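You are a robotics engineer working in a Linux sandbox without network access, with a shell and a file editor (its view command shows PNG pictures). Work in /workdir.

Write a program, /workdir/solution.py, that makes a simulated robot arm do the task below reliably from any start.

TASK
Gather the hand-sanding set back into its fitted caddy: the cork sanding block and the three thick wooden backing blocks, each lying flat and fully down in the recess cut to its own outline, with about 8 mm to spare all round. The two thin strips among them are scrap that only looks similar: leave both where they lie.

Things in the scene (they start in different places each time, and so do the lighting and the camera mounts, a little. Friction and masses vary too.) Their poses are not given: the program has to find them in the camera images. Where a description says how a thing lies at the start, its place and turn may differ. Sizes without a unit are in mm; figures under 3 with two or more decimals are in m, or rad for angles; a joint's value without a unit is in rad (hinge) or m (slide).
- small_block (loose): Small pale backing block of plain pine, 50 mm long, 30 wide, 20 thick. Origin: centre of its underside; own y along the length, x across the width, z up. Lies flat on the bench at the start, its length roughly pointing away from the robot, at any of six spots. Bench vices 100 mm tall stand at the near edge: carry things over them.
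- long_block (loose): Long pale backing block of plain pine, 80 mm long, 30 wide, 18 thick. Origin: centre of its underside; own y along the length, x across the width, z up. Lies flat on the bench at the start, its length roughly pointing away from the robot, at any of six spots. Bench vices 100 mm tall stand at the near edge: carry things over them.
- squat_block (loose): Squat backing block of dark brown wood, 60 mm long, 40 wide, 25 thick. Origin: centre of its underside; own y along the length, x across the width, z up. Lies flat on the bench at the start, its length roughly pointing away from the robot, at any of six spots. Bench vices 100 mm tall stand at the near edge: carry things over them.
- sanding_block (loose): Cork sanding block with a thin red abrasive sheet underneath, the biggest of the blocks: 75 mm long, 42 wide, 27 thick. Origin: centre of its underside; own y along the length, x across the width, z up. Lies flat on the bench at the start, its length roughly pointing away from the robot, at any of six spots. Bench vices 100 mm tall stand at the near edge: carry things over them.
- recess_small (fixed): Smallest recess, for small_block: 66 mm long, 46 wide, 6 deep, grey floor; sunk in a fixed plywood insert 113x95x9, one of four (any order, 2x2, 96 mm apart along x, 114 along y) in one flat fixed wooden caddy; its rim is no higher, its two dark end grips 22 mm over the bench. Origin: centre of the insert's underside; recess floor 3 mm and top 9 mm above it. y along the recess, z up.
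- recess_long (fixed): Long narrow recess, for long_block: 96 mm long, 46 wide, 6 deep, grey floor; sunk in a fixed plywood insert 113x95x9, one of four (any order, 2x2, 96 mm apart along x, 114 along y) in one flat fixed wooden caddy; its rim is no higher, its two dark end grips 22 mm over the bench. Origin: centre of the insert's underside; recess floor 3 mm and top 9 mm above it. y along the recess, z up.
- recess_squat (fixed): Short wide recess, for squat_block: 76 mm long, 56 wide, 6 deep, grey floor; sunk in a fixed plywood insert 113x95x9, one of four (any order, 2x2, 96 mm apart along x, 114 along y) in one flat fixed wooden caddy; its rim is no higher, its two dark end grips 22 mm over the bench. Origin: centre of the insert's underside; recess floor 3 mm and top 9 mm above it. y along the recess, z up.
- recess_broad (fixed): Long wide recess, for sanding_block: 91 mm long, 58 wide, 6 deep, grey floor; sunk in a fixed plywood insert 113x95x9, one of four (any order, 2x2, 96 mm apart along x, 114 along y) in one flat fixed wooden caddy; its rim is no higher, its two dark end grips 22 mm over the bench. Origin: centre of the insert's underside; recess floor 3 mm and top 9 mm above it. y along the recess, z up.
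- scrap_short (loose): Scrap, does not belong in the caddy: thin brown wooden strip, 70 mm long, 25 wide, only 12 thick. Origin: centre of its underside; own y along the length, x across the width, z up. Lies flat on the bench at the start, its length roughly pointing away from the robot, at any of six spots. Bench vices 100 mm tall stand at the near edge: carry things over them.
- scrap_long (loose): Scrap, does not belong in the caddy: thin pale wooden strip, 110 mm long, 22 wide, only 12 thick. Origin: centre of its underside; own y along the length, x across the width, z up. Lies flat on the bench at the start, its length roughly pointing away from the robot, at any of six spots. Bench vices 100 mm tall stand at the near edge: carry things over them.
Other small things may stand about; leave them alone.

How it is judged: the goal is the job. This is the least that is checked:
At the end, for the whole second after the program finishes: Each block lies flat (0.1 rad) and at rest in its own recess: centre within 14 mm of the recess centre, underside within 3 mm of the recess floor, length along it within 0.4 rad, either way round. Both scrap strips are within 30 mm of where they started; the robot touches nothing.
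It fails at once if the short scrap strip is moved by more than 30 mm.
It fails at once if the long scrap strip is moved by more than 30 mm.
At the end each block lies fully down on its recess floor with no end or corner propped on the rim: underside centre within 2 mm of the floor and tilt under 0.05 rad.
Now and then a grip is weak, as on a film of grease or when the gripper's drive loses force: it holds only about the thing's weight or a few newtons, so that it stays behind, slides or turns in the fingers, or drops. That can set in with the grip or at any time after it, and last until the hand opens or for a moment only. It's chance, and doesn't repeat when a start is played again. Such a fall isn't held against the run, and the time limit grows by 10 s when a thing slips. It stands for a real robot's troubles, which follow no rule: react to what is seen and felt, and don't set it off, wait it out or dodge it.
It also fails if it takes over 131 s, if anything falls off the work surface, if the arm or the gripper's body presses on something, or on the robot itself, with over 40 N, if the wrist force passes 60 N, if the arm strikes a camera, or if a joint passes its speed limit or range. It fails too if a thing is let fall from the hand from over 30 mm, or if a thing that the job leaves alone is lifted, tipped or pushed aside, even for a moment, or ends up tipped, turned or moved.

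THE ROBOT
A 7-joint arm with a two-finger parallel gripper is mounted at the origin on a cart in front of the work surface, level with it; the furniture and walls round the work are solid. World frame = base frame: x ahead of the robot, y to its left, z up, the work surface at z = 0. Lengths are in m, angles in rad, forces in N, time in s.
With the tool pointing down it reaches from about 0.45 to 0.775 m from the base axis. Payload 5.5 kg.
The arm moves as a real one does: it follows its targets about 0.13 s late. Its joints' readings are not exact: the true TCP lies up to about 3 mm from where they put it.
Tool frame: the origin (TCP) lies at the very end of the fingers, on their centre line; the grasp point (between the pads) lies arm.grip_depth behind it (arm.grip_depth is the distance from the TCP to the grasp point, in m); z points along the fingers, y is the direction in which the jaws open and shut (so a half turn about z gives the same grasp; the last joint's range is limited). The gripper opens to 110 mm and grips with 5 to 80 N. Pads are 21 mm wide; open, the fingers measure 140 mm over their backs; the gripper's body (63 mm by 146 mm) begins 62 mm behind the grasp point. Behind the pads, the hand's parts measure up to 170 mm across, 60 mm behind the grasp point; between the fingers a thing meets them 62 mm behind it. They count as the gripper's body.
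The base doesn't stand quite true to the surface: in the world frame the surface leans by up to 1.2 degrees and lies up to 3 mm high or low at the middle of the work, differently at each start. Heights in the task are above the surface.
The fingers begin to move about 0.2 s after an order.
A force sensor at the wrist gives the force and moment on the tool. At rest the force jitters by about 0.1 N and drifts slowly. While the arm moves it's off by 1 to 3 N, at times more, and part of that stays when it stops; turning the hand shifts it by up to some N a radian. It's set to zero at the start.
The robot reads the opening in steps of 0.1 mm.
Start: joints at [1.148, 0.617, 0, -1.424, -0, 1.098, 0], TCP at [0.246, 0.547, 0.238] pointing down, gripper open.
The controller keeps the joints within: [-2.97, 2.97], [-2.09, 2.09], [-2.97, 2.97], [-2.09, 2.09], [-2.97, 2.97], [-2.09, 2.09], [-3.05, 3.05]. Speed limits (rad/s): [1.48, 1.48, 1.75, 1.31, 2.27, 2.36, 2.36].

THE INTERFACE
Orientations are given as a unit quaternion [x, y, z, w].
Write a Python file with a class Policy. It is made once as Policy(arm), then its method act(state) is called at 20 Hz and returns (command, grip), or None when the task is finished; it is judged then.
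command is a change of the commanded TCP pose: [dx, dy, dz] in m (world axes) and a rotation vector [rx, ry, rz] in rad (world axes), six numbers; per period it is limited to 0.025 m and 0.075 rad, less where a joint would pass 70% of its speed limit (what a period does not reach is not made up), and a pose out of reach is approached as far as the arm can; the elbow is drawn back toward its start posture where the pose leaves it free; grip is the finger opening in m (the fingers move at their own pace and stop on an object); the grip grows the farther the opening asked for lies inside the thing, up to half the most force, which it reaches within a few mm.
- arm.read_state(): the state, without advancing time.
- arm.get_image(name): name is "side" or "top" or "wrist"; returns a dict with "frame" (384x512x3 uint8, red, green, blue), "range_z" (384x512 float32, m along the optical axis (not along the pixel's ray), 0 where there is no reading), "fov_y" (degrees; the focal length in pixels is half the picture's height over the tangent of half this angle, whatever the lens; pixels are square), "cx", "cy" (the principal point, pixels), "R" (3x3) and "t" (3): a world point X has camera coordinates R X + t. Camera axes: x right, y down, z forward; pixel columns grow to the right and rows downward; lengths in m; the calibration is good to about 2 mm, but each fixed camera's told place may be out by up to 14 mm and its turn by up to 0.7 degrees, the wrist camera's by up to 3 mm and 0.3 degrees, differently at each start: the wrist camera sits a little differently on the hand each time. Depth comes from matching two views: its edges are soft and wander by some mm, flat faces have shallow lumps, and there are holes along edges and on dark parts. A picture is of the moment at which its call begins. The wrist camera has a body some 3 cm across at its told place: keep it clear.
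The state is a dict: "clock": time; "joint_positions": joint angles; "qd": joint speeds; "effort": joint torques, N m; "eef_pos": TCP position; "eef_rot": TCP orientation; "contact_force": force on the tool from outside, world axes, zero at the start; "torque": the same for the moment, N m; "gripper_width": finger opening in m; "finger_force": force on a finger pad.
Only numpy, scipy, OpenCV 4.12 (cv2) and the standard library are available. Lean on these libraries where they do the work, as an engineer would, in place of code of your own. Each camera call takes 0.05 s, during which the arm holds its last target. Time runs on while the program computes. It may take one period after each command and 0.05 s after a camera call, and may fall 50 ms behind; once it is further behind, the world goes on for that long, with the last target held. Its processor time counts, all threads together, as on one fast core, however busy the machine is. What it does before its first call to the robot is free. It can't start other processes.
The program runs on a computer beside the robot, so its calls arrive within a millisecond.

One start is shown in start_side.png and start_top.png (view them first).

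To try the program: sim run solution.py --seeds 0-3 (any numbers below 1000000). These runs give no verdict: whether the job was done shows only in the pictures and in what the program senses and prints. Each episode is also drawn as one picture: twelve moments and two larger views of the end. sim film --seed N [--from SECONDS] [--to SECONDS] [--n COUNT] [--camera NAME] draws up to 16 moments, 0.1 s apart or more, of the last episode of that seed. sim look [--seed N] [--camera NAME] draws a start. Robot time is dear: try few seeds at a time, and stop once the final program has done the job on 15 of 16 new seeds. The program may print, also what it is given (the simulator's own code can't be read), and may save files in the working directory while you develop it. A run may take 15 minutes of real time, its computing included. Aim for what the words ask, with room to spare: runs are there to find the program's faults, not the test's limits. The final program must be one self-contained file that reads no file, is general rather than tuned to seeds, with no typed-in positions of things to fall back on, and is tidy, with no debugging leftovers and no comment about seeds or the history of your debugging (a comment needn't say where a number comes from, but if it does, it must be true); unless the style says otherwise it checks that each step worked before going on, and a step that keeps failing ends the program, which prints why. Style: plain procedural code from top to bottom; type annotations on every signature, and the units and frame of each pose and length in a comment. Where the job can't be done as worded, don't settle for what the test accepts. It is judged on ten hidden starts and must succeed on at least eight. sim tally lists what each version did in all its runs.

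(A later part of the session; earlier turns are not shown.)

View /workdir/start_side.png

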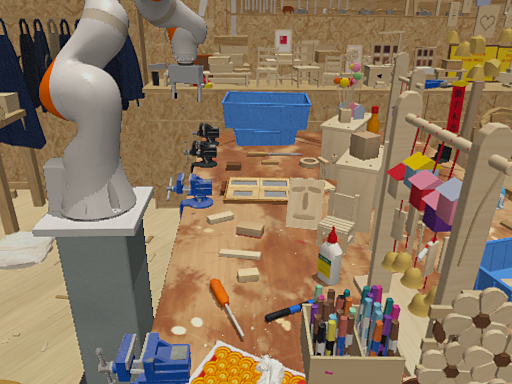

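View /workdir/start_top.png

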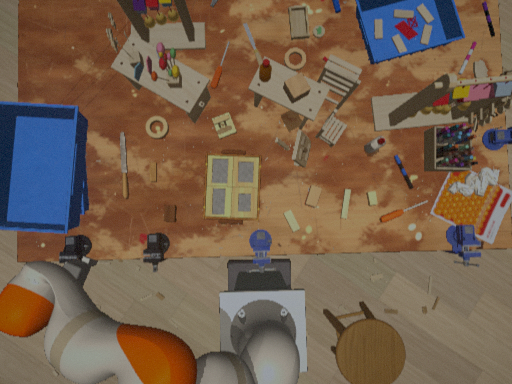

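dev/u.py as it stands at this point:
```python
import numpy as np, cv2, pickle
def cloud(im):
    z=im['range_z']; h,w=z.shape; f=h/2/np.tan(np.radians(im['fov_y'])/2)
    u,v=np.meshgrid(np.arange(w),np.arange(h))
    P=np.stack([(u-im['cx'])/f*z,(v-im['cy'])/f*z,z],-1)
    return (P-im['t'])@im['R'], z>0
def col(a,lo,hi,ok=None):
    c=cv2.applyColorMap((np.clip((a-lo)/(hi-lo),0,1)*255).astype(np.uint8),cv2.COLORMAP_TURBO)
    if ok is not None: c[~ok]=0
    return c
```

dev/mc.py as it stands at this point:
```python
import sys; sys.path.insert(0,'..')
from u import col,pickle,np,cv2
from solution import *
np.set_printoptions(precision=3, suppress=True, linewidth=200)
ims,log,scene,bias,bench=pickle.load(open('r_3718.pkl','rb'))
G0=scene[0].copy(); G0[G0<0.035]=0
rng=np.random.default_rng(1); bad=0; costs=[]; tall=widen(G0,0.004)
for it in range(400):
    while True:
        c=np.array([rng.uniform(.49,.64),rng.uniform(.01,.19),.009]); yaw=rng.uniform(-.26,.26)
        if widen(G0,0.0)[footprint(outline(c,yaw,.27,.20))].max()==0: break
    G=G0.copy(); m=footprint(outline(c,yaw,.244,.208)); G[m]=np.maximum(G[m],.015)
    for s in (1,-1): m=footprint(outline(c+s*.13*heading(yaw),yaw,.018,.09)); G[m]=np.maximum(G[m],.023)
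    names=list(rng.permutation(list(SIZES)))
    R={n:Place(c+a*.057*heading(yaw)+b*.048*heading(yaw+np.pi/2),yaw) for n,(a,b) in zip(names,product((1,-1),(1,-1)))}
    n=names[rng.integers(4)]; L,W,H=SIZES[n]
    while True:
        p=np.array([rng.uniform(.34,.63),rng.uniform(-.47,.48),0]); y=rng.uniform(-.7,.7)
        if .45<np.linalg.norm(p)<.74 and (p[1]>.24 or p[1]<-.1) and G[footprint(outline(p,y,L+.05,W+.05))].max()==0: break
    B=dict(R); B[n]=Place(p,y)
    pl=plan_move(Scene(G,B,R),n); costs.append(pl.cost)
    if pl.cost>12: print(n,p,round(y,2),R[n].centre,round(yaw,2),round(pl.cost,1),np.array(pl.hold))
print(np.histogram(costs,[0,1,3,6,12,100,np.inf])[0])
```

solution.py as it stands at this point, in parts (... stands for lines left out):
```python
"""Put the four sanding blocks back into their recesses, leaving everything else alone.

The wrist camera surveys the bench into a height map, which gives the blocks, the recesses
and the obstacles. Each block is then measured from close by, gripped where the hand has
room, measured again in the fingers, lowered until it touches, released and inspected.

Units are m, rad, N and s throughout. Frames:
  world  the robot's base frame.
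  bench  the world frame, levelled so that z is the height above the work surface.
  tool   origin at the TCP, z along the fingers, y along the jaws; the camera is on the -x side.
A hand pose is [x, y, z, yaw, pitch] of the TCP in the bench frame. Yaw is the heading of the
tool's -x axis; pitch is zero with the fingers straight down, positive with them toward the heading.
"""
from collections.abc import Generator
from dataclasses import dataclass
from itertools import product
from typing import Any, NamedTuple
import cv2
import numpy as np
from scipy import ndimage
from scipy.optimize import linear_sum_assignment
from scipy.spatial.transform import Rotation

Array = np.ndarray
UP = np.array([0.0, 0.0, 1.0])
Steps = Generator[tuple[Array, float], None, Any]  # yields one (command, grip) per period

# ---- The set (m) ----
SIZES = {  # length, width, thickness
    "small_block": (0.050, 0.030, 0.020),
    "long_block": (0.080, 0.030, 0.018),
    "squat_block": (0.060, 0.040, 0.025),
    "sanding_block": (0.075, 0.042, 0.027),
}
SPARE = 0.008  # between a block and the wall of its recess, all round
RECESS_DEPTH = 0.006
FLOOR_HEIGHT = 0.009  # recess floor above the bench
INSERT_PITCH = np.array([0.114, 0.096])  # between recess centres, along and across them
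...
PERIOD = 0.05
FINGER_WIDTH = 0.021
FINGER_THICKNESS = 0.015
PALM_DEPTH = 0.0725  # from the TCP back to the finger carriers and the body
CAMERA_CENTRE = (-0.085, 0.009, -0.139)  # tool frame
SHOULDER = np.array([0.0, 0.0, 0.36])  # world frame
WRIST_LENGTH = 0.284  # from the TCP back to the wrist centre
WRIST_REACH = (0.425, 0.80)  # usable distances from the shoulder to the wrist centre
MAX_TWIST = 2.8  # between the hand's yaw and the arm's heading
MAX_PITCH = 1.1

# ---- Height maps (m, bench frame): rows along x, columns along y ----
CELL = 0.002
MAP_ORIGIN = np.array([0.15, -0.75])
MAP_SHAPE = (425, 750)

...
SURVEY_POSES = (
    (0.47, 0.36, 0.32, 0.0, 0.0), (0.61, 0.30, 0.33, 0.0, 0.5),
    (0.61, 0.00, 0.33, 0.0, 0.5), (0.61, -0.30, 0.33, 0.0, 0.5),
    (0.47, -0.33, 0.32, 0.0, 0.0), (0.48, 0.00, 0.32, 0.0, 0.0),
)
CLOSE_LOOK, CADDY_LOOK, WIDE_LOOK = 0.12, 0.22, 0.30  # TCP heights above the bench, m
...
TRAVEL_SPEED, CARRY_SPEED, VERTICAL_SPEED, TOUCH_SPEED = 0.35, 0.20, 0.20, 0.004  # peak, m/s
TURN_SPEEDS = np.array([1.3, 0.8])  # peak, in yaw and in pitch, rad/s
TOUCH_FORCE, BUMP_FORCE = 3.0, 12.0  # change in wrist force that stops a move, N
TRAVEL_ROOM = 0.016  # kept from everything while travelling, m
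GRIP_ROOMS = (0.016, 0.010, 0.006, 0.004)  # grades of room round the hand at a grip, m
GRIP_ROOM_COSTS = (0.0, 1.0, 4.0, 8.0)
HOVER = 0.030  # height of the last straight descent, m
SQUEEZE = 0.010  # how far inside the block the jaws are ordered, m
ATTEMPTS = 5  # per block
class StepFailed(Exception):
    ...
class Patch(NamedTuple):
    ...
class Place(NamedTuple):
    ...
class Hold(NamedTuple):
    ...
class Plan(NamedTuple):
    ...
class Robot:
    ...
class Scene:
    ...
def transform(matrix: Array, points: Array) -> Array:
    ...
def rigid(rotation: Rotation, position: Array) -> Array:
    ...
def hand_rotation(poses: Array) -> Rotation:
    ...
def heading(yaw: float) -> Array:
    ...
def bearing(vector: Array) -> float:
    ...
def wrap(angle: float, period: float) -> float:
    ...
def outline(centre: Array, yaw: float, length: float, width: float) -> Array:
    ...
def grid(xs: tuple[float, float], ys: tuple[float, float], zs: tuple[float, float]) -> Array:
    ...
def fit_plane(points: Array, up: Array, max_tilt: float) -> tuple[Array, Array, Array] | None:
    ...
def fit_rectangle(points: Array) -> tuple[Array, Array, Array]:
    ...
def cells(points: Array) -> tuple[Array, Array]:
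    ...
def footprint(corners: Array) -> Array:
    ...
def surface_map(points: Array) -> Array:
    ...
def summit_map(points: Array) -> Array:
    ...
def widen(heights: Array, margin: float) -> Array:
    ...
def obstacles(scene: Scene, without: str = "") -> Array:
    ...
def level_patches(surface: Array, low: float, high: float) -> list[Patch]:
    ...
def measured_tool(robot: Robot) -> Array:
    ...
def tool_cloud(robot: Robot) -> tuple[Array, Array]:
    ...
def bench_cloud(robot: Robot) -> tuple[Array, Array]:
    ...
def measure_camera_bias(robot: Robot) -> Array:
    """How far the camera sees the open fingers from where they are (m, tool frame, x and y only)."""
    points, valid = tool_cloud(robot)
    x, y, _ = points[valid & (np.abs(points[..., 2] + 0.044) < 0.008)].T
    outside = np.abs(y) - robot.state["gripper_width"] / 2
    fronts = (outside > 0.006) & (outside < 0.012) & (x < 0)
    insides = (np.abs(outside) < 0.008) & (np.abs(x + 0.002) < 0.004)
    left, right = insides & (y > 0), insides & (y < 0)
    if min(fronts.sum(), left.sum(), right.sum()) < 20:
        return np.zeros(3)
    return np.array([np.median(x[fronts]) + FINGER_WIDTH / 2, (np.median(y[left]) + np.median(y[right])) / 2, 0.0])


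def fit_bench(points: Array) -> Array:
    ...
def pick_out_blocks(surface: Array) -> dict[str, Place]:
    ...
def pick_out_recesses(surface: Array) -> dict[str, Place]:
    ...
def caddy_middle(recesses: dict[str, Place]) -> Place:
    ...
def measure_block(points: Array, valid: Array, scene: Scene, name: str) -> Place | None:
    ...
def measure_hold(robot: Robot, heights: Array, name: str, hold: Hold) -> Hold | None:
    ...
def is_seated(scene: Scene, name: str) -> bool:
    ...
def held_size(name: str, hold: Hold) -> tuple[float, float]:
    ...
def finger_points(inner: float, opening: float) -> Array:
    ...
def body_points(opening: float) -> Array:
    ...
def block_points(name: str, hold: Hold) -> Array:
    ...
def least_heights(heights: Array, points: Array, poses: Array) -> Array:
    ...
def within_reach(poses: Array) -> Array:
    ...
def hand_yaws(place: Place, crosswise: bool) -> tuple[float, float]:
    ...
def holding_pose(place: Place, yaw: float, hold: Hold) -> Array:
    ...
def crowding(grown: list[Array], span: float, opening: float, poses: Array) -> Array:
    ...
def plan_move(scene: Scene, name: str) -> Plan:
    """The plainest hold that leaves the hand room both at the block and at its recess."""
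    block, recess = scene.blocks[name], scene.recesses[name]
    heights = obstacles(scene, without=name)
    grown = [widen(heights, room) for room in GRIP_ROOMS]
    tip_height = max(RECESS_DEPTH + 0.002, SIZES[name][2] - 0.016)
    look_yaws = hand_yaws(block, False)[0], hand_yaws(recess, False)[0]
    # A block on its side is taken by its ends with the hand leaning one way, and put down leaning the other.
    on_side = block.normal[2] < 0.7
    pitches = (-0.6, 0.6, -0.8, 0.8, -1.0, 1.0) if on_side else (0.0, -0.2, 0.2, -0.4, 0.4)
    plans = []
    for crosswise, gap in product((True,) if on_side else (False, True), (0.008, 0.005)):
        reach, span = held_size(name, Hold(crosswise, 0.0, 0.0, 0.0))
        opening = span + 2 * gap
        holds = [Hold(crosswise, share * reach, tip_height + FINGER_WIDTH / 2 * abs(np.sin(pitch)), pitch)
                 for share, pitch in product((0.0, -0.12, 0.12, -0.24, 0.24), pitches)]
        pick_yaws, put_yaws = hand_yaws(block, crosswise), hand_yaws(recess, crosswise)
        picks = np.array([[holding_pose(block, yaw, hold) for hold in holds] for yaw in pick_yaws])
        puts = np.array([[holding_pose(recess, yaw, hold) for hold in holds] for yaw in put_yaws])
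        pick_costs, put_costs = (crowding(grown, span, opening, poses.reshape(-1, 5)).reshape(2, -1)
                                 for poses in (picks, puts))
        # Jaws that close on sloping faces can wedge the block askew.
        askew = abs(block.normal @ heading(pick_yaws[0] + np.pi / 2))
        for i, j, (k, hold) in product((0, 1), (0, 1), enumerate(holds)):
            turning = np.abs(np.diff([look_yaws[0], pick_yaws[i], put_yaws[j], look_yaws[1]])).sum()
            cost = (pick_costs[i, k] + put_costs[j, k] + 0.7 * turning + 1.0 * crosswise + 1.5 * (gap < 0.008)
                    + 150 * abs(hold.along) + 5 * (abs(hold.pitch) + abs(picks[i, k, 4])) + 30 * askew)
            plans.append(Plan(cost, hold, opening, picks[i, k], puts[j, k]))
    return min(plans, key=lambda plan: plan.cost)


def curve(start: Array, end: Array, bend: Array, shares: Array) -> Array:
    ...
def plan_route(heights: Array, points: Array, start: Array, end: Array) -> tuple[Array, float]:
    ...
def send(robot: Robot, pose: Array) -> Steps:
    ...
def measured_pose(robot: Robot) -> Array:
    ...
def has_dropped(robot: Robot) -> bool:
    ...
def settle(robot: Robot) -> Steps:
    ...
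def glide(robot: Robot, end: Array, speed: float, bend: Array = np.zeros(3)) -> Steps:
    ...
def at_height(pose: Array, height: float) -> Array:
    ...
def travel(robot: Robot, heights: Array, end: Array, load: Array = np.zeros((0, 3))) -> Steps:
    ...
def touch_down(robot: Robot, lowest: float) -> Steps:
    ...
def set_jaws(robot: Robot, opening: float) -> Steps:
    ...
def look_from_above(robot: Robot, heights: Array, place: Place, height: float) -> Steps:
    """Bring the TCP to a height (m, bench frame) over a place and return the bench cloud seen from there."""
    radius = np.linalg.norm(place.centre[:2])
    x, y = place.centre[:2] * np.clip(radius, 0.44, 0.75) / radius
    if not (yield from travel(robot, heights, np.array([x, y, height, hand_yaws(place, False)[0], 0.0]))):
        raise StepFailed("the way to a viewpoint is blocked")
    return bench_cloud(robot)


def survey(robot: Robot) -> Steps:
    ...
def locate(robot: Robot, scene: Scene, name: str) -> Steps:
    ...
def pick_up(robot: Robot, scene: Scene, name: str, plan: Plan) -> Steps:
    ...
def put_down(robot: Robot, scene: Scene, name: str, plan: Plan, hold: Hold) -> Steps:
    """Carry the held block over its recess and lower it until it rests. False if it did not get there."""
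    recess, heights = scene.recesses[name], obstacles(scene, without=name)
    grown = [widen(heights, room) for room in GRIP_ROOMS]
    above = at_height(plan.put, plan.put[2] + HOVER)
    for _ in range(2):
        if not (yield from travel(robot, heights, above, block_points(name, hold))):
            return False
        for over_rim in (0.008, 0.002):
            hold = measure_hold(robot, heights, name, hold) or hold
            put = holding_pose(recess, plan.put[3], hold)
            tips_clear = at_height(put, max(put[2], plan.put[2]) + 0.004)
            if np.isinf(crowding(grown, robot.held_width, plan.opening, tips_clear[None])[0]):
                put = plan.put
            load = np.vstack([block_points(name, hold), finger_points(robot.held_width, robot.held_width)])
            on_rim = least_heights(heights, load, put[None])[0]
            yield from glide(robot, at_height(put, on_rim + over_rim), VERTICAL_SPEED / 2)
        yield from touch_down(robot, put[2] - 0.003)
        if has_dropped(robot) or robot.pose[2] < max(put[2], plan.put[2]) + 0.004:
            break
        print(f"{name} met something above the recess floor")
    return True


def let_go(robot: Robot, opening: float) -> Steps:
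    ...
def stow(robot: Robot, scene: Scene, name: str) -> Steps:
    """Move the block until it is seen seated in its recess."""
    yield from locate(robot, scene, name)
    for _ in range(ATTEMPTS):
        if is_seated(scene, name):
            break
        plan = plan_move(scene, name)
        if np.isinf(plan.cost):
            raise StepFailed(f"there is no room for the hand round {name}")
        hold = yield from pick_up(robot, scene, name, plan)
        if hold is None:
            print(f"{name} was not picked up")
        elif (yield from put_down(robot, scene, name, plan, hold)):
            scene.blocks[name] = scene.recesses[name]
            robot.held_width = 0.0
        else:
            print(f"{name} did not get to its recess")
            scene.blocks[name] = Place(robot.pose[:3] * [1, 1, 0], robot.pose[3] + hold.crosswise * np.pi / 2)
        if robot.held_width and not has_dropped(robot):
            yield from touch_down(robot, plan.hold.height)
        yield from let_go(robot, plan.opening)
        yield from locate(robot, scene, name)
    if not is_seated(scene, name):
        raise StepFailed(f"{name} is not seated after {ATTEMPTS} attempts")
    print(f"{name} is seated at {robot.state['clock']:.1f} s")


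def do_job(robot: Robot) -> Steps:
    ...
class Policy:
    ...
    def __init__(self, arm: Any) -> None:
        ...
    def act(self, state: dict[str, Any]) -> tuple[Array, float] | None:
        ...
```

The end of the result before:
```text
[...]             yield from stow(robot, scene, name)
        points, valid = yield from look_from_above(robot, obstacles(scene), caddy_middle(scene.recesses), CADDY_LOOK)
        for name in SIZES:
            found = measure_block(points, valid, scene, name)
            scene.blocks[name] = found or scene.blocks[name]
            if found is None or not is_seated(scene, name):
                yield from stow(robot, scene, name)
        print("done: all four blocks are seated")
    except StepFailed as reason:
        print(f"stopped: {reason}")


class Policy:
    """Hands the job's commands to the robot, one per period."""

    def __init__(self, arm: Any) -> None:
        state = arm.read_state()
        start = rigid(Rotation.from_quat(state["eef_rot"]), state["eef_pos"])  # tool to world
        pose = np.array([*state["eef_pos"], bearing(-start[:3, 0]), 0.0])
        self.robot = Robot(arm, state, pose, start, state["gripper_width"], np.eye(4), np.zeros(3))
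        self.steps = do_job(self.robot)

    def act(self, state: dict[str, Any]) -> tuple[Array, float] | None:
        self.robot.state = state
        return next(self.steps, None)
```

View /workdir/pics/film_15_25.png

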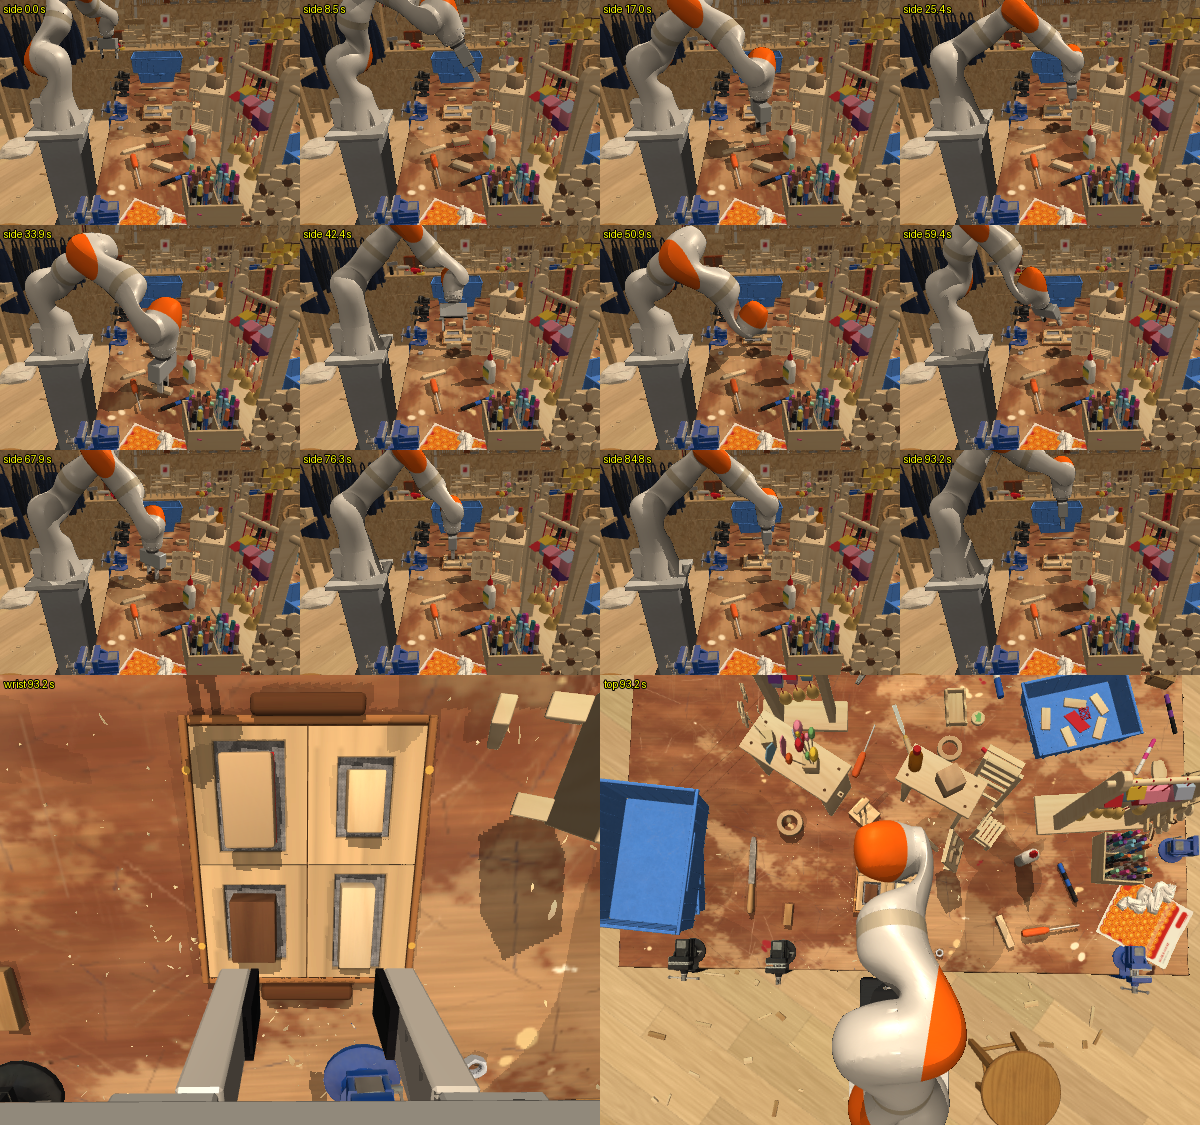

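```bash
cd /workdir/dev; cat > t4.py <<'E'
import sys,glob; sys.path.insert(0,'..')
from u import pickle,np
from solution import *
np.set_printoptions(precision=3, suppress=True, linewidth=200)
lim=np.array([1.48,1.48,1.75,1.31,2.27,2.36,2.36]); rng=np.array([2.97,2.09,2.97,2.09,2.97,2.09,3.05])
for f in sorted(glob.glob('r_*.pkl')):
    ims,log,scene,bias,bench=pickle.load(open(f,'rb'))
    q=np.array([l[0]['joint_positions'] for l in log]); qd=np.array([l[0]['qd'] for l in log])/lim; t=np.array([l[0]['clock'] for l in log])
    P=transform(np.linalg.inv(bench),np.array([l[0]['eef_pos'] for l in log])); C=np.array([l[1] for l in log])
    dev=[min(np.linalg.norm(P[i]-(C[j,:3]+a*(C[j+1,:3]-C[j,:3]))) for j in range(i-10,i) for a in np.linspace(0,1,8)) if t[i]>15 else 0 for i in range(len(t))]
    i=np.argmax(dev); k=np.unravel_index(abs(qd).argmax(),qd.shape)
    print(f,'margin',(rng-abs(q).max(0)).round(2),'speed',round(abs(qd).max(),2),'j',k[1]+1,round(t[k[0]],1),C[k[0]],'dev mm',round(dev[i]*1000,1),round(t[i],1),C[i])
E
python3 t4.py; sed -n 339,470p ../solution.py
```

```text
r_1025.pkl margin [1.82 0.9  2.4  0.09 2.17 0.82 0.66] speed 0.7 j 1 59.9 [0.525 0.001 0.12  0.334 0.246] dev mm 1.8 60.0 [0.525 0.002 0.12  0.257 0.198]
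r_1170.pkl margin [1.82 0.95 2.7  0.06 2.61 0.82 1.72] speed 0.57 j 4 36.2 [ 0.539  0.312  0.044  0.118 -0.   ] dev mm 1.1 30.9 [0.57  0.383 0.12  0.4   0.   ]
r_1709.pkl margin [1.82 1.08 2.71 0.12 2.61 0.82 2.28] speed 0.59 j 4 19.4 [ 0.507  0.184  0.047 -0.191  0.   ] dev mm 1.2 15.3 [ 0.565  0.246  0.131 -0.159  0.   ]
r_1978.pkl margin [ 1.73  0.97  2.03 -0.    2.15  0.81  0.83] speed 0.67 j 1 67.5 [0.478 0.247 0.048 0.062 0.4  ] dev mm 11.1 59.5 [0.365 0.28  0.117 1.404 0.293]
r_2068.pkl margin [1.82 1.01 2.71 0.13 2.61 0.82 2.09] speed 0.51 j 1 7.8 [ 0.61  -0.167  0.33   0.     0.5  ] dev mm 1.1 51.7 [ 0.478  0.321  0.12  -0.328  0.   ]
r_2251.pkl margin [1.82 0.99 2.71 0.06 2.61 0.82 1.99] speed 0.7 j 1 66.5 [ 0.498 -0.004  0.051 -0.1    0.2  ] dev mm 5.1 67.3 [ 0.49   0.033  0.052 -0.21   0.2  ]
r_3718.pkl margin [1.82 0.92 2.71 0.18 2.6  0.82 1.7 ] speed 0.67 j 4 75.2 [ 0.673  0.003  0.12  -0.19   0.054] dev mm 1.4 55.0 [ 0.55  -0.122  0.12   0.124  0.   ]
r_4664.pkl margin [1.82 1.05 2.69 0.04 2.61 0.82 1.07] speed 0.51 j 1 7.8 [ 0.61  -0.167  0.33   0.     0.5  ] dev mm 1.1 43.9 [0.455 0.346 0.12  0.242 0.   ]
r_797.pkl margin [1.82 0.99 2.71 0.18 2.61 0.82 1.9 ] speed 0.54 j 4 71.5 [ 0.622  0.12   0.12  -0.184  0.011] dev mm 1.1 40.6 [ 0.424 -0.227  0.12   0.205  0.   ]
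    return blocks


def pick_out_recesses(surface: Array) -> dict[str, Place]:
    """Each block's recess in a surface map, told by its outline and fitted to the caddy's 2x2 layout."""
    patches = level_patches(surface, FLOOR_HEIGHT - RECESS_DEPTH / 2, FLOOR_HEIGHT + RECESS_DEPTH / 2)
    outlines = np.array(list(SIZES.values()))[:, :2] + 2 * SPARE
    misfits = np.array([np.abs(outlines - patch.size).sum(axis=1) for patch in patches]).reshape(-1, 4).T
    kinds, chosen = linear_sum_assignment(misfits)
    if len(chosen) < 4 or misfits[kinds, chosen].max() > 0.014:
        raise StepFailed("the caddy's four recesses were not found")
    centres = np.array([patches[i].centre for i in chosen])
    middle = centres.mean(axis=0)
    rough_yaw = np.angle(sum(np.exp(2j * patches[i].yaw) for i in chosen)) / 2
    seen = (centres - middle)[:, :2] @ [1, 1j]
    upright = seen * np.exp(-1j * rough_yaw)
    layout = (np.sign(upright.real) * INSERT_PITCH[0] + 1j * np.sign(upright.imag) * INSERT_PITCH[1]) / 2
    yaw = np.angle(np.sum(seen * layout.conj()))
    fitted = layout * np.exp(1j * yaw)
    if np.abs(fitted - seen).max() > 0.006:
        raise StepFailed("the recesses seen do not form the caddy's layout")
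    return {name: Place(middle + [spot.real, spot.imag, 0.0], yaw) for name, spot in zip(SIZES, fitted)}


def caddy_middle(recesses: dict[str, Place]) -> Place:
    """The point between the four recesses, at the height of their floors."""
    return Place(np.mean([recess.centre for recess in recesses.values()], axis=0), next(iter(recesses.values())).yaw)


def measure_block(points: Array, valid: Array, scene: Scene, name: str) -> Place | None:
    """The block's place in a bench cloud: a face of its size that stands above everything else known."""
    length, width, thickness = SIZES[name]
    known = widen(obstacles(scene, without=name), 0.004)
    standing = valid & (points[..., 2] > known[cells(points)] + 0.005)
    best, least_misfit = None, 0.012
    for pixels in ndimage.value_indices(ndimage.label(standing)[0], ignore_value=0).values():
        plane = fit_plane(points[pixels], UP, 0.8)
        if plane is None:
            continue
        _, normal, inliers = plane
        centre, axis, size = fit_rectangle(points[pixels][inliers])
        # A dropped block rolls the way it was going, so on its side its top most likely faces its recess.
        sideways = np.cross(normal, axis)
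        sideways *= np.sign(sideways @ (UP + 0.2 * heading(bearing(scene.recesses[name].centre - centre))))
        for across, below, top in ((width, thickness, normal), (thickness, width, sideways)):
            misfit = np.abs(size - [length, across]).sum()
            if misfit < least_misfit and centre[2] > below * normal[2] - 0.004:
                best = Place(centre - normal * below / 2 - top * thickness / 2, bearing(axis), top)
                least_misfit = misfit
    return best


def measure_hold(robot: Robot, heights: Array, name: str, hold: Hold) -> Hold | None:
    """How the block sits in the jaws above a height map, from its top face and the end nearest the camera."""
    reach, span = held_size(name, hold)
    points, valid = tool_cloud(robot)
    x, y, z = np.moveaxis(points, -1, 0)
    between = points[valid & (np.abs(y) < span / 2 - 0.005) & (np.abs(x) < 0.07) & (z > -0.05) & (z < 0.025)]
    over_bench = transform(np.linalg.inv(robot.bench) @ measured_tool(robot), between)
    between = between[over_bench[:, 2] > heights[cells(over_bench)] + 0.006]
    plane = fit_plane(between, np.array([-np.sin(hold.pitch), 0.0, -np.cos(hold.pitch)]), 0.8)
    if plane is None:
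        return None
    centre, normal, inliers = plane
    pitch = np.arctan2(-normal[0], -normal[2])
    forward, up = np.array([-np.cos(pitch), 0.0, np.sin(pitch)]), np.array([-np.sin(pitch), 0.0, -np.cos(pitch)])
    near_end = np.percentile(between[inliers] @ forward, 99) + 0.001  # soft edges round off about 1 mm
    along, depth = reach / 2 - near_end, centre @ up
    if abs(along) > reach / 2 + FINGER_WIDTH / 2 or depth < -FINGER_WIDTH / 2:
        return None
    return Hold(hold.crosswise, along, SIZES[name][2] - depth, pitch)


def is_seated(scene: Scene, name: str) -> bool:
    """Whether the block was last seen level, down on its recess floor and inside the walls."""
    block, recess = scene.blocks[name], scene.recesses[name]
    length, width, _ = SIZES[name]
    corners = outline(block.centre - recess.centre, block.yaw, length, width)
    corners = corners @ np.array([heading(recess.yaw), heading(recess.yaw + np.pi / 2)])[:, :2].T
    inside = np.all(np.abs(corners) < np.array([length, width]) / 2 + SPARE + 0.003)
    return bool(inside and np.linalg.norm(block.normal[:2]) < 0.04 and block.centre[2] < recess.centre[2] + 0.0025)


# ---------------------------------------------------------------- planning

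def held_size(name: str, hold: Hold) -> tuple[float, float]:
    """The block's size along the hand's heading and between the jaws (m)."""
    length, width, _ = SIZES[name]
    return (width, length) if hold.crosswise else (length, width)


def finger_points(inner: float, opening: float) -> Array:
    """Tool-frame points (m) of the space the fingers sweep between two openings (m)."""
    xs, ys = (-FINGER_WIDTH / 2, FINGER_WIDTH / 2), (inner / 2, opening / 2 + FINGER_THICKNESS)
    finger = np.vstack([grid(xs, ys, (0.0, 0.0))] + [grid((x, x), ys, (-0.03, 0.0)) for x in xs])
    return np.vstack([finger, finger * [1, -1, 1]])


def body_points(opening: float) -> Array:
    """Tool-frame points (m) on the undersides of the gripper's body, the camera and the wrist."""
    half = max(0.073, opening / 2 + 0.030)
    x, y, z = CAMERA_CENTRE
    body = grid((-0.032, 0.032), (-half, half), (-PALM_DEPTH, -PALM_DEPTH))
    camera = grid((x - 0.02, -0.032), (y - 0.02, y + 0.02), (z + 0.02, z + 0.02))
    ring = np.array([heading(angle) for angle in np.linspace(0, 2 * np.pi, 48)])
    wrist = [np.interp(depth, (0.14, 0.24), (0.055, 0.09)) * ring - depth * UP for depth in np.linspace(0.14, 0.34, 11)]
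    return np.vstack([body, camera, *wrist])


def block_points(name: str, hold: Hold) -> Array:
    """Tool-frame points (m) on the underside of a held block."""
    reach, span = held_size(name, hold)
    underside = grid((-reach / 2, reach / 2), (-span / 2, span / 2), (0.0, 0.0)) - [hold.along, 0.0, hold.height]
    return hand_rotation(np.array([0.0, 0.0, 0.0, 0.0, hold.pitch])).inv().apply(underside)


def least_heights(heights: Array, points: Array, poses: Array) -> Array:
    """For each hand pose, the TCP height (m) at which tool-frame points just clear a height map."""
    turned = points @ hand_rotation(poses).as_matrix().transpose(0, 2, 1)
    return (heights[cells(turned + poses[:, None, :3])] - turned[..., 2]).max(axis=1)


def within_reach(poses: Array) -> Array:
    """For each hand pose, whether the elbow and the wrist joints stay inside their ranges."""
    wrist = poses[:, :3] - WRIST_LENGTH * hand_rotation(poses).as_matrix()[:, :, 2] - SHOULDER
    distance = np.linalg.norm(wrist, axis=1)
    twist = poses[:, 3] - np.arctan2(wrist[:, 1], wrist[:, 0])
    return ((distance > WRIST_REACH[0]) & (distance < WRIST_REACH[1])
            & (np.abs(twist) < MAX_TWIST) & (np.abs(poses[:, 4]) < MAX_PITCH))


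def hand_yaws(place: Place, crosswise: bool) -> tuple[float, float]:
```

```bash
cd /workdir; python3 - <<'E'
s=open('solution.py').read()
def rep(a,b):
    global s
    assert s.count(a)==1,a
    s=s.replace(a,b)
rep('''    distance = np.linalg.norm(wrist, axis=1)
''','''    # The inner limit is taken level, so that it still holds when the hand is raised.
    inside = (np.hypot(wrist[:, 0], wrist[:, 1]) > WRIST_REACH[0]) & (np.linalg.norm(wrist, axis=1) < WRIST_REACH[1])
''')
rep('''    return ((distance > WRIST_REACH[0]) & (distance < WRIST_REACH[1])
            & (np.abs(twist) < MAX_TWIST) & (np.abs(poses[:, 4]) < MAX_PITCH))
''','''    return inside & (np.abs(twist) < MAX_TWIST) & (np.abs(poses[:, 4]) < MAX_PITCH)
''')
rep('''UP = np.array([0.0, 0.0, 1.0])
Steps = Generator[tuple[Array, float], None, Any]  # yields one (command, grip) per period
''','''Steps = Generator[tuple[Array, float], None, Any]  # yields one (command, grip) per period

UP = np.array([0.0, 0.0, 1.0])
''')
rep("Units are m, rad, N and s throughout. Frames:","Units are m, rad, N and s throughout, bare tolerances included. Frames:")
rep("WRIST_REACH = (0.425, 0.80)  # usable distances from the shoulder to the wrist centre\n","WRIST_REACH = (0.425, 0.80)  # usable distances from the shoulder to the wrist centre\nLOOK_REACH = (0.45, 0.75)  # distances from the base axis at which the TCP is put for a look\n")
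rep("np.clip(radius, 0.44, 0.75)","np.clip(radius, *LOOK_REACH)")
rep("    seen = (centres - middle)[:, :2] @ [1, 1j]\n","    seen = (centres - middle)[:, :2] @ [1, 1j]  # offsets from the middle as x + iy, m, bench axes\n")
rep('''    x, y, _ = points[valid & (np.abs(points[..., 2] + 0.044) < 0.008)].T
''','''    x, y, _ = points[valid & (np.abs(points[..., 2] + 0.044) < 0.008)].T  # the bare fingers behind the pads
''')
rep('''    tip_height = max(RECESS_DEPTH + 0.002, SIZES[name][2] - 0.016)
''','''    tip_height = max(RECESS_DEPTH + 0.002, SIZES[name][2] - 0.016)  # above the block's underside: clears the rim
''')
rep('''    plans = []
''','''    plans = []
    # The gap is between each open pad and the block, m; a share is of the block's size, off its centre.
''')
rep('''        for over_rim in (0.008, 0.002):
''','''        for over_rim in (0.008, 0.002):  # m; the block can slide in the jaws at any time, so look at both heights
''')
rep('''            tips_clear = at_height(put, max(put[2], plan.put[2]) + 0.004)
''','''            # Where the hand has no room to make up for a shifted block, keep to the planned pose.
            tips_clear = at_height(put, max(put[2], plan.put[2]) + 0.004)
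''')
rep('''        print(f"{name} met something above the recess floor")
    return True
''','''        print(f"{name} met something above the recess floor")
    if abs(hold.height - plan.hold.height) > 0.0015 or abs(hold.pitch - plan.hold.pitch) > 0.05:
        print(f"{name} had shifted in the jaws")
    return True
''')
rep('''        if robot.held_width and not has_dropped(robot):
''','''        if robot.held_width and not has_dropped(robot):  # stopped by a bump: never let go in the air
''')
rep('''    print(f"{name} is seated at {robot.state['clock']:.1f} s")
''','''    off_centre = np.linalg.norm((scene.blocks[name].centre - scene.recesses[name].centre)[:2])  # m
    print(f"{name} is seated, {off_centre * 1000:.1f} mm off centre")
''')
open('solution.py','w').write(s)
E
awk 'length>120' solution.py; cd dev; python3 mc.py; cd ..; sim run solution.py --seeds 100-105
```

```text
[317  44  34   5   0   0]
seed 100: ran (78.33 s, 0.62 s of it while the program computed)
  peaks (forces smoothed over 0.04 s; joint_speed as a share of its limit): {'wrist_N': 14.1, 'joint_speed': 0.68}
  printed:
    sanding_block is seated, 0.7 mm off centre
    small_block is seated, 0.4 mm off centre
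    long_block is seated, 0.2 mm off centre
    squat_block is seated, 1.1 mm off centre
    done: all four blocks are seated
seed 101: ran (82.54 s, 0.84 s of it while the program computed)
  peaks (forces smoothed over 0.04 s; joint_speed as a share of its limit): {'wrist_N': 10.74, 'joint_speed': 0.6}
  printed:
    small_block is seated, 0.8 mm off centre
    sanding_block is seated, 1.0 mm off centre
    squat_block is seated, 0.2 mm off centre
    long_block was not picked up
    long_block had shifted in the jaws
    long_block is seated, 2.6 mm off centre
    done: all four blocks are seated
seed 102: ran (73.93 s, 0.68 s of it while the program computed)
  peaks (forces smoothed over 0.04 s; joint_speed as a share of its limit): {'wrist_N': 13.05, 'joint_speed': 0.67}
  printed:
    small_block is seated, 0.7 mm off centre
    squat_block is seated, 0.5 mm off centre
    long_block is seated, 0.9 mm off centre
    sanding_block is seated, 1.4 mm off centre
    done: all four blocks are seated
seed 103: ran (88.95 s, 0.85 s of it while the program computed)
  peaks (forces smoothed over 0.04 s; joint_speed as a share of its limit): {'wrist_N': 14.6, 'joint_speed': 0.53}
  printed:
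    small_block is seated, 0.5 mm off centre
    long_block was not picked up
    long_block is seated, 0.3 mm off centre
    squat_block is seated, 0.5 mm off centre
    sanding_block is seated, 0.8 mm off centre
    done: all four blocks are seated
seed 104: ran (78.16 s, 0.66 s of it while the program computed)
  peaks (forces smoothed over 0.04 s; joint_speed as a share of its limit): {'wrist_N': 15.69, 'joint_speed': 0.54}
  printed:
    long_block is seated, 0.5 mm off centre
    small_block is seated, 0.4 mm off centre
    sanding_block is seated, 0.9 mm off centre
    squat_block had shifted in the jaws
    squat_block is seated, 0.6 mm off centre
    done: all four blocks are seated
seed 105: ran (79.29 s, 0.74 s of it while the program computed)
  peaks (forces smoothed over 0.04 s; joint_speed as a share of its limit): {'wrist_N': 19.34, 'joint_speed': 0.65}
  printed:
    sanding_block is seated, 0.9 mm off centre
    long_block is seated, 0.6 mm off centre
    squat_block is seated, 0.2 mm off centre
    small_block is seated, 0.3 mm off centre
    done: all four blocks are seated
seed 100 drawn, picture: /workdir/pics/film_21_100.png
seed 101 drawn, picture: /workdir/pics/film_21_101.png
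seed 102 drawn, picture: /workdir/pics/film_21_102.png
seed 103 drawn, picture: /workdir/pics/film_21_103.png
seed 104 drawn, picture: /workdir/pics/film_21_104.png
seed 105 drawn, picture: /workdir/pics/film_21_105.png
6 run
```

```bash
cd /workdir; sim run solution.py --seeds 106-115 | grep -v drawn; ls pics | grep -E '_1[01][0-9].png'; for s in $(seq 100 115); do f=$(sim look --seed $s --camera top | awk '{print $2}'); cp $f dev/start_$s.png; done
cd dev; cat > chk.py <<'E'
import cv2,glob,numpy as np
W=[];T=[]
for s in range(100,116):
    f=cv2.imread(sorted(glob.glob(f'../pics/film_*_{s}.png'))[-1]); W.append(f[675:1020,100:520])
    end=cv2.resize(f[675:1125,600:1200],(512,384),interpolation=cv2.INTER_AREA); st=cv2.imread(f'start_{s}.png')
    g=lambda i:cv2.GaussianBlur(cv2.cvtColor(i,cv2.COLOR_BGR2GRAY),(3,3),0.6)
    a,b=g(st),g(end); b=np.clip(b*(np.median(a[:250])/np.median(b[:250])),0,255).astype(np.uint8)
    T.append(cv2.resize(np.clip(np.dstack([b,b,a])*1.3,0,255).astype(np.uint8)[90:265,95:430],None,fx=1.5,fy=1.5,interpolation=cv2.INTER_CUBIC))
for n,L in(('a',W),('b',T)): cv2.imwrite(n+'.png',np.vstack([np.hstack(L[i:i+4]) for i in range(0,16,4)]))
E
python3 chk.py
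```

View /workdir/dev/a.png

View /workdir/dev/b.png

```text
seed 106: ran (75.71 s, 0.76 s of it while the program computed)
  peaks (forces smoothed over 0.04 s; joint_speed as a share of its limit): {'wrist_N': 11.68, 'joint_speed': 0.69}
  printed:
    small_block is seated, 0.3 mm off centre
    sanding_block is seated, 1.1 mm off centre
    squat_block is seated, 0.6 mm off centre
    long_block is seated, 2.5 mm off centre
    done: all four blocks are seated
seed 107: ran (83.07 s, 0.62 s of it while the program computed)
  peaks (forces smoothed over 0.04 s; joint_speed as a share of its limit): {'wrist_N': 11.84, 'joint_speed': 0.57}
  printed:
    small_block is seated, 0.4 mm off centre
    sanding_block is seated, 1.1 mm off centre
    squat_block is seated, 0.4 mm off centre
    long_block is seated, 0.6 mm off centre
    done: all four blocks are seated
seed 108: ran (87.98 s, 0.68 s of it while the program computed)
  peaks (forces smoothed over 0.04 s; joint_speed as a share of its limit): {'wrist_N': 11.59, 'joint_speed': 0.51}
  printed:
    long_block is seated, 0.3 mm off centre
    sanding_block is seated, 0.7 mm off centre
    small_block is seated, 0.2 mm off centre
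    squat_block is seated, 0.4 mm off centre
    done: all four blocks are seated
seed 109: ran (74.1 s, 0.7 s of it while the program computed)
  peaks (forces smoothed over 0.04 s; joint_speed as a share of its limit): {'wrist_N': 24.14, 'joint_speed': 0.63}
  printed:
    sanding_block is seated, 1.3 mm off centre
    small_block is seated, 0.2 mm off centre
    long_block is seated, 1.2 mm off centre
    squat_block is seated, 1.1 mm off centre
    done: all four blocks are seated
seed 110: ran (81.18 s, 0.72 s of it while the program computed)
  peaks (forces smoothed over 0.04 s; joint_speed as a share of its limit): {'wrist_N': 12.32, 'joint_speed': 0.63}
  printed:
    squat_block is seated, 0.4 mm off centre
    small_block is seated, 0.3 mm off centre
    sanding_block was not picked up
    sanding_block is seated, 1.3 mm off centre
    long_block had shifted in the jaws
    long_block is seated, 3.7 mm off centre
    done: all four blocks are seated
seed 111: ran (73.19 s, 0.64 s of it while the program computed)
  peaks (forces smoothed over 0.04 s; joint_speed as a share of its limit): {'wrist_N': 10.28, 'joint_speed': 0.58}
  printed:
    small_block is seated, 0.3 mm off centre
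    sanding_block is seated, 1.5 mm off centre
    squat_block is seated, 0.4 mm off centre
    long_block is seated, 0.4 mm off centre
    done: all four blocks are seated
seed 112: ran (74.19 s, 0.54 s of it while the program computed)
  peaks (forces smoothed over 0.04 s; joint_speed as a share of its limit): {'wrist_N': 18.21, 'joint_speed': 0.51}
  printed:
    long_block is seated, 0.3 mm off centre
    squat_block is seated, 0.2 mm off centre
    small_block is seated, 0.1 mm off centre
    sanding_block is seated, 1.3 mm off centre
    done: all four blocks are seated
seed 113: ran (71.86 s, 0.56 s of it while the program computed)
  peaks (forces smoothed over 0.04 s; joint_speed as a share of its limit): {'wrist_N': 14.56, 'joint_speed': 0.51}
  printed:
    squat_block is seated, 0.2 mm off centre
    long_block is seated, 0.8 mm off centre
    sanding_block is seated, 0.9 mm off centre
    small_block is seated, 0.7 mm off centre
    done: all four blocks are seated
seed 114: ran (71.7 s, 0.7 s of it while the program computed)
  peaks (forces smoothed over 0.04 s; joint_speed as a share of its limit): {'wrist_N': 14.8, 'joint_speed': 0.51}
  printed:
    squat_block is seated, 0.8 mm off centre
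    sanding_block is seated, 1.3 mm off centre
    small_block is seated, 0.4 mm off centre
    long_block is seated, 0.4 mm off centre
    done: all four blocks are seated
seed 115: ran (88.39 s, 0.74 s of it while the program computed)
  peaks (forces smoothed over 0.04 s; joint_speed as a share of its limit): {'wrist_N': 12.75, 'joint_speed': 0.51}
  printed:
    long_block is seated, 0.8 mm off centre
    sanding_block was not picked up
    sanding_block was not picked up
    sanding_block is seated, 1.0 mm off centre
    squat_block is seated, 0.4 mm off centre
    small_block is seated, 0.6 mm off centre
    long_block is seated, 1.1 mm off centre
    done: all four blocks are seated
10 run
film_21_100.png
film_21_101.png
film_21_102.png
film_21_103.png
film_21_104.png
film_21_105.png
film_31_106.png
film_31_107.png
film_31_108.png
film_31_109.png
film_31_110.png
film_31_111.png
film_31_112.png
film_31_113.png
film_31_114.png
film_31_115.png
```

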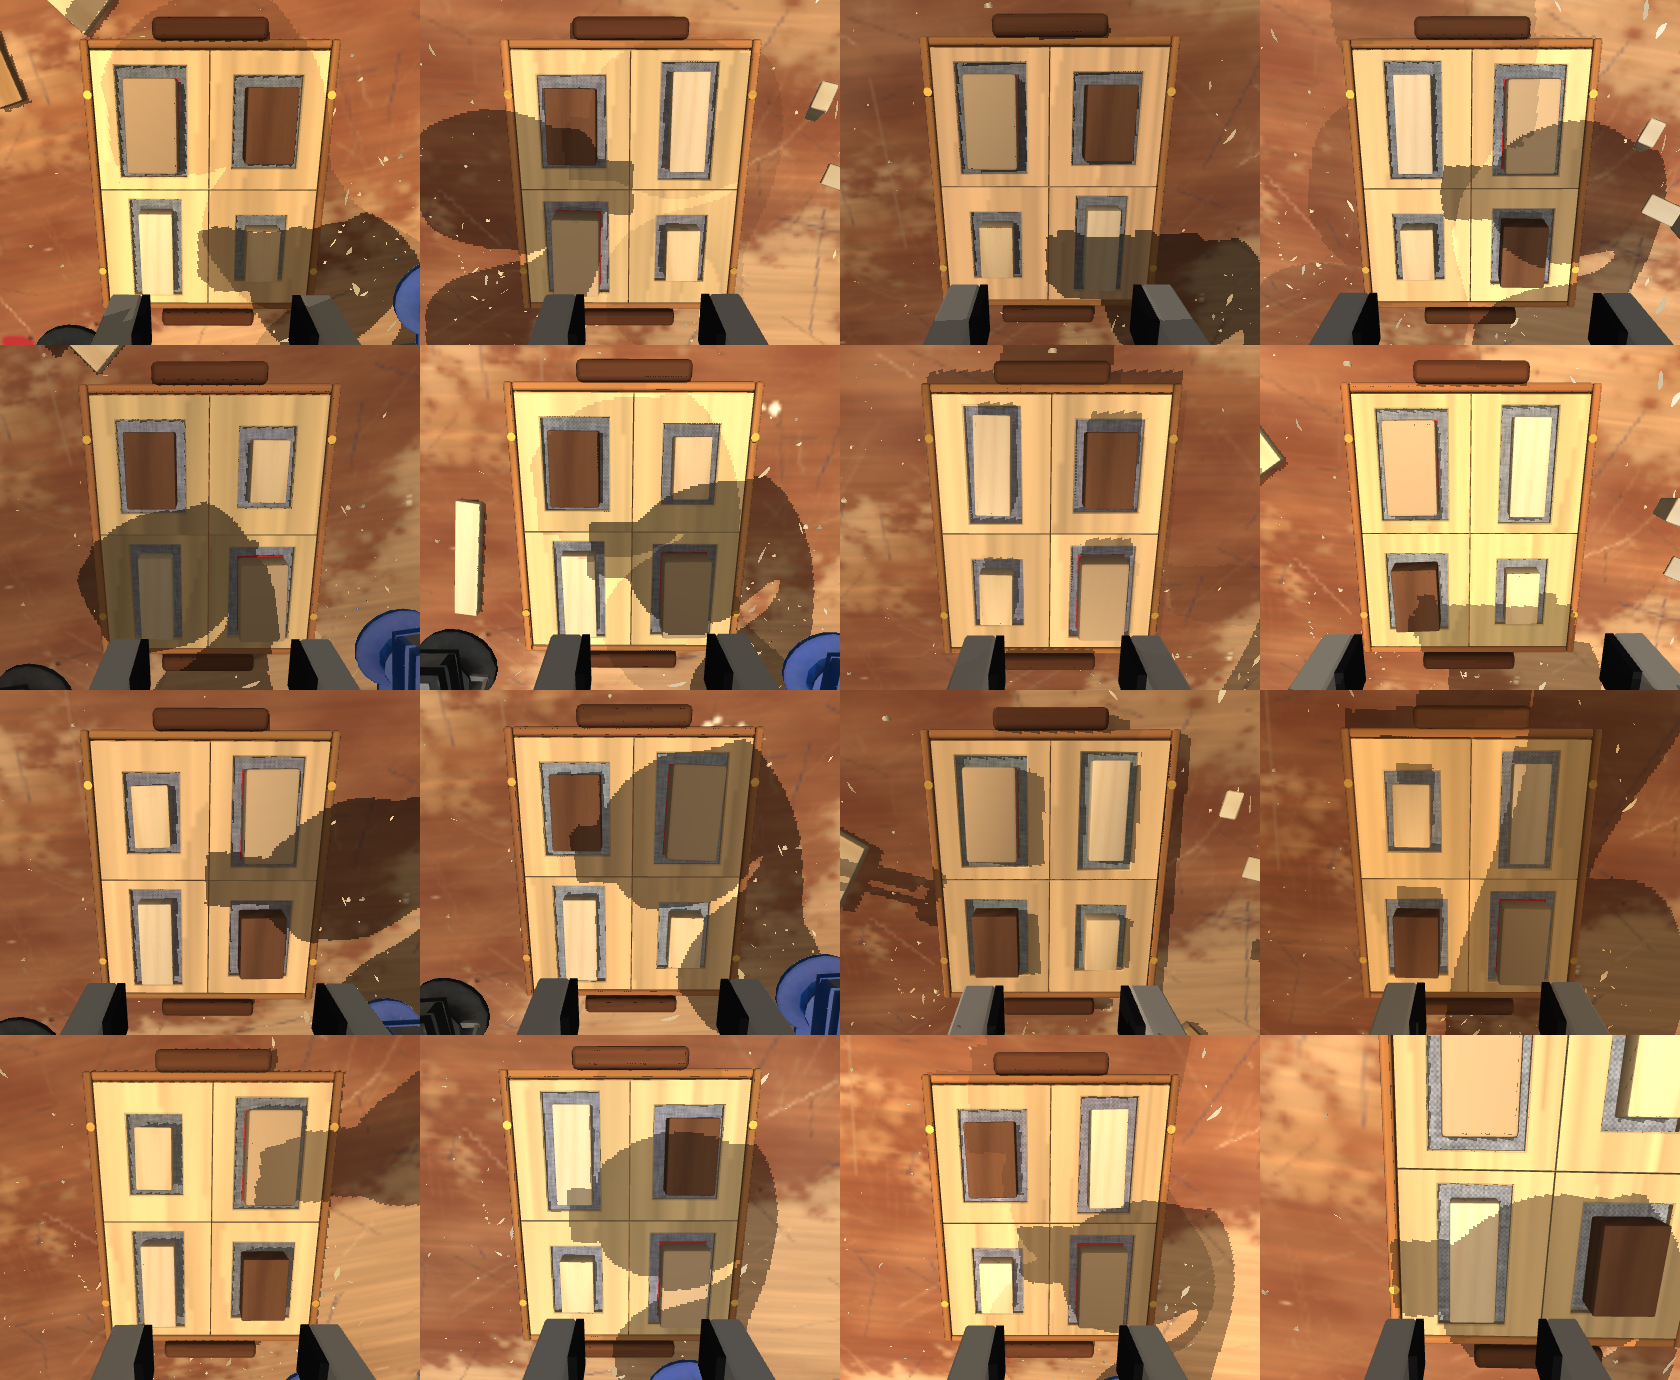

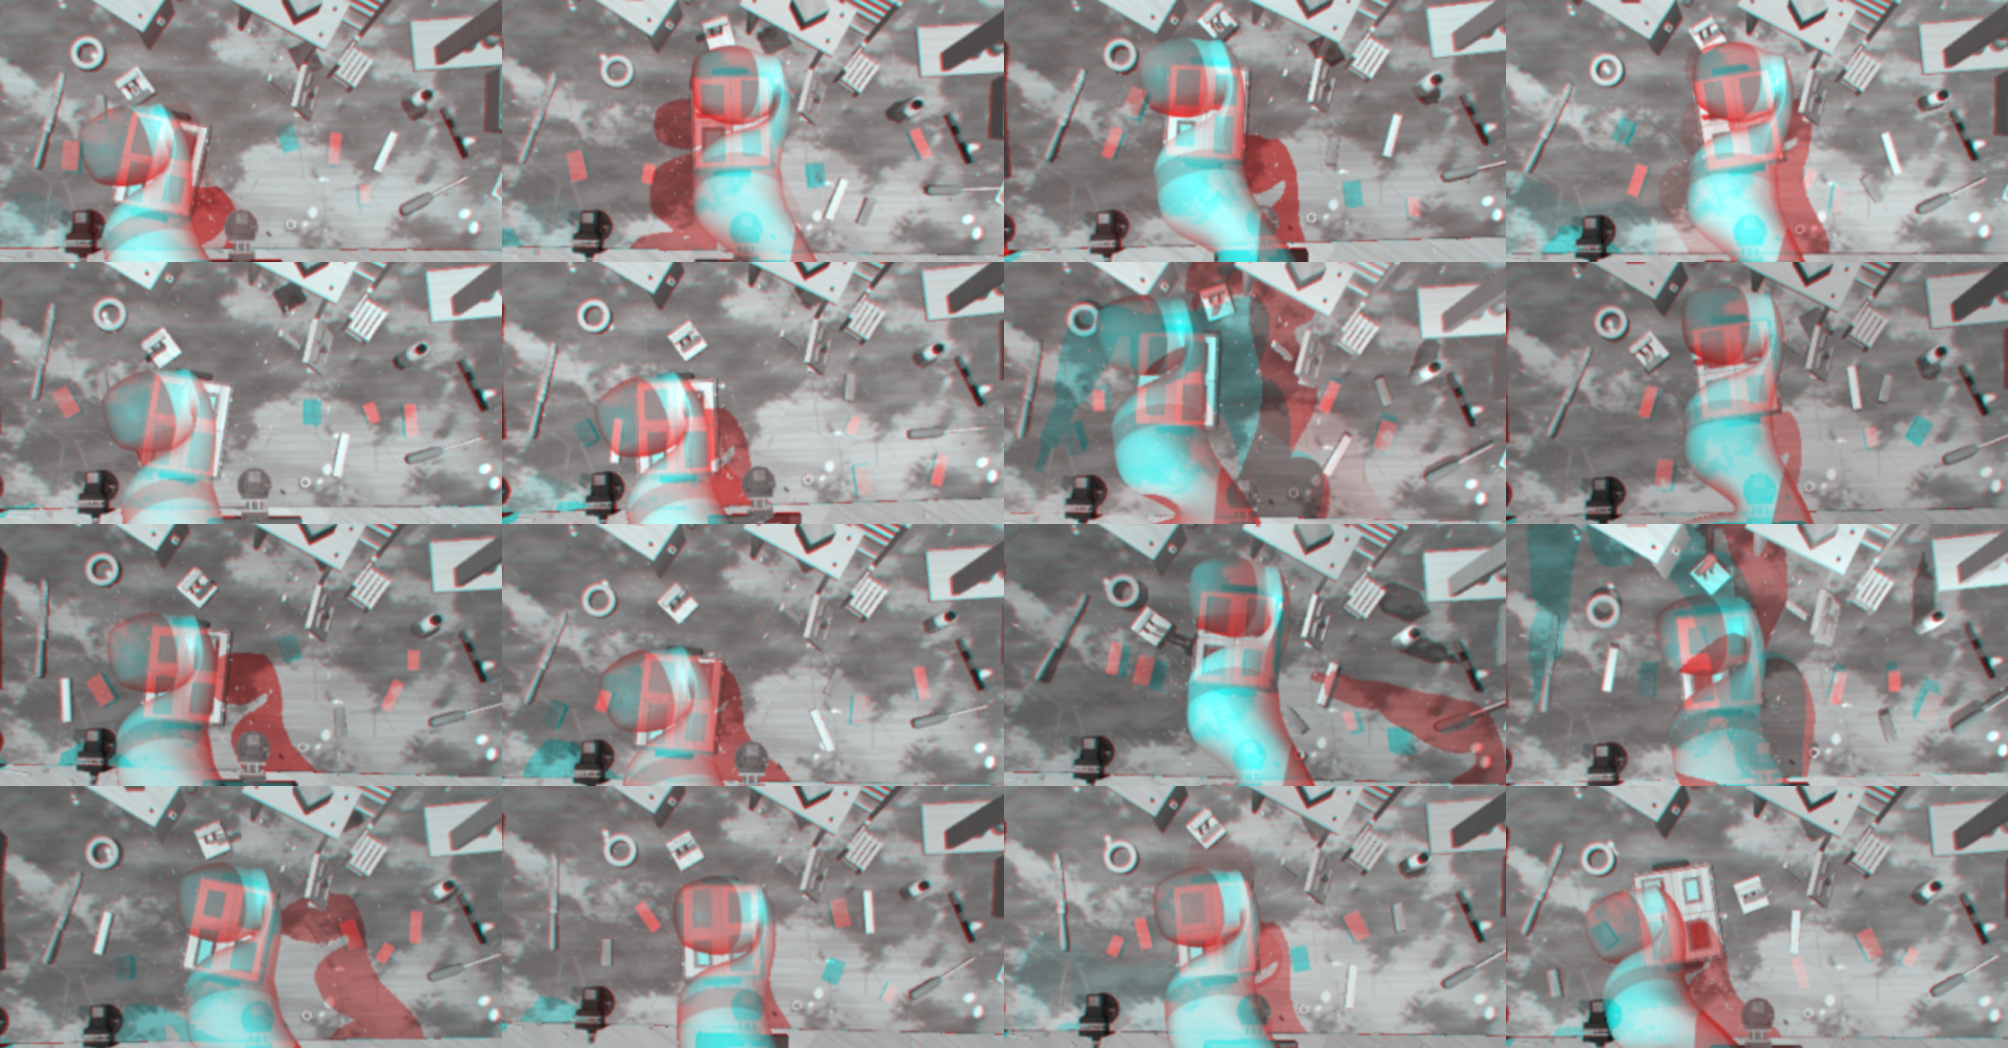

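```bash
cd /workdir; rm -rf __pycache__; sim tally; grep -nE 'open\(|pickle|seed|debug' solution.py; wc -l solution.py
```

```text
version 1, dev/probe0.py: 1 runs, on seeds 3; peak wrist force 0 N, highest fall 0 mm, largest shift of a thing to be left alone 0 mm
version 2, dev/probe1.py: 3 runs, on seeds 1-3; peak wrist force 2 N, highest fall 0 mm, largest shift of a thing to be left alone 0 mm
version 3, dev/rec.py: 1 runs, on seeds 3; peak wrist force 41 N, highest fall 0 mm, largest shift of a thing to be left alone 0 mm
version 4, dev/rec.py: 4 runs, on seeds 11,13,21,28; peak wrist force 15 N, highest fall 0 mm, largest shift of a thing to be left alone 0 mm
version 5, dev/drop_test.py: 2 runs, on seeds 10,19; peak wrist force 15 N, highest fall 22 mm, largest shift of a thing to be left alone 0 mm
version 6, dev/drop_test.py: 2 runs, on seeds 12,25; peak wrist force 10 N, highest fall 24 mm, largest shift of a thing to be left alone 0 mm
version 7, dev/drop_test.py: 2 runs, on seeds 12,25; peak wrist force 18 N, highest fall 17 mm, largest shift of a thing to be left alone 0 mm
version 8, solution.py as it stands: 16 runs, on seeds 100-115; peak wrist force 24 N, highest fall 0 mm, largest shift of a thing to be left alone 0 mm
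819 solution.py
```

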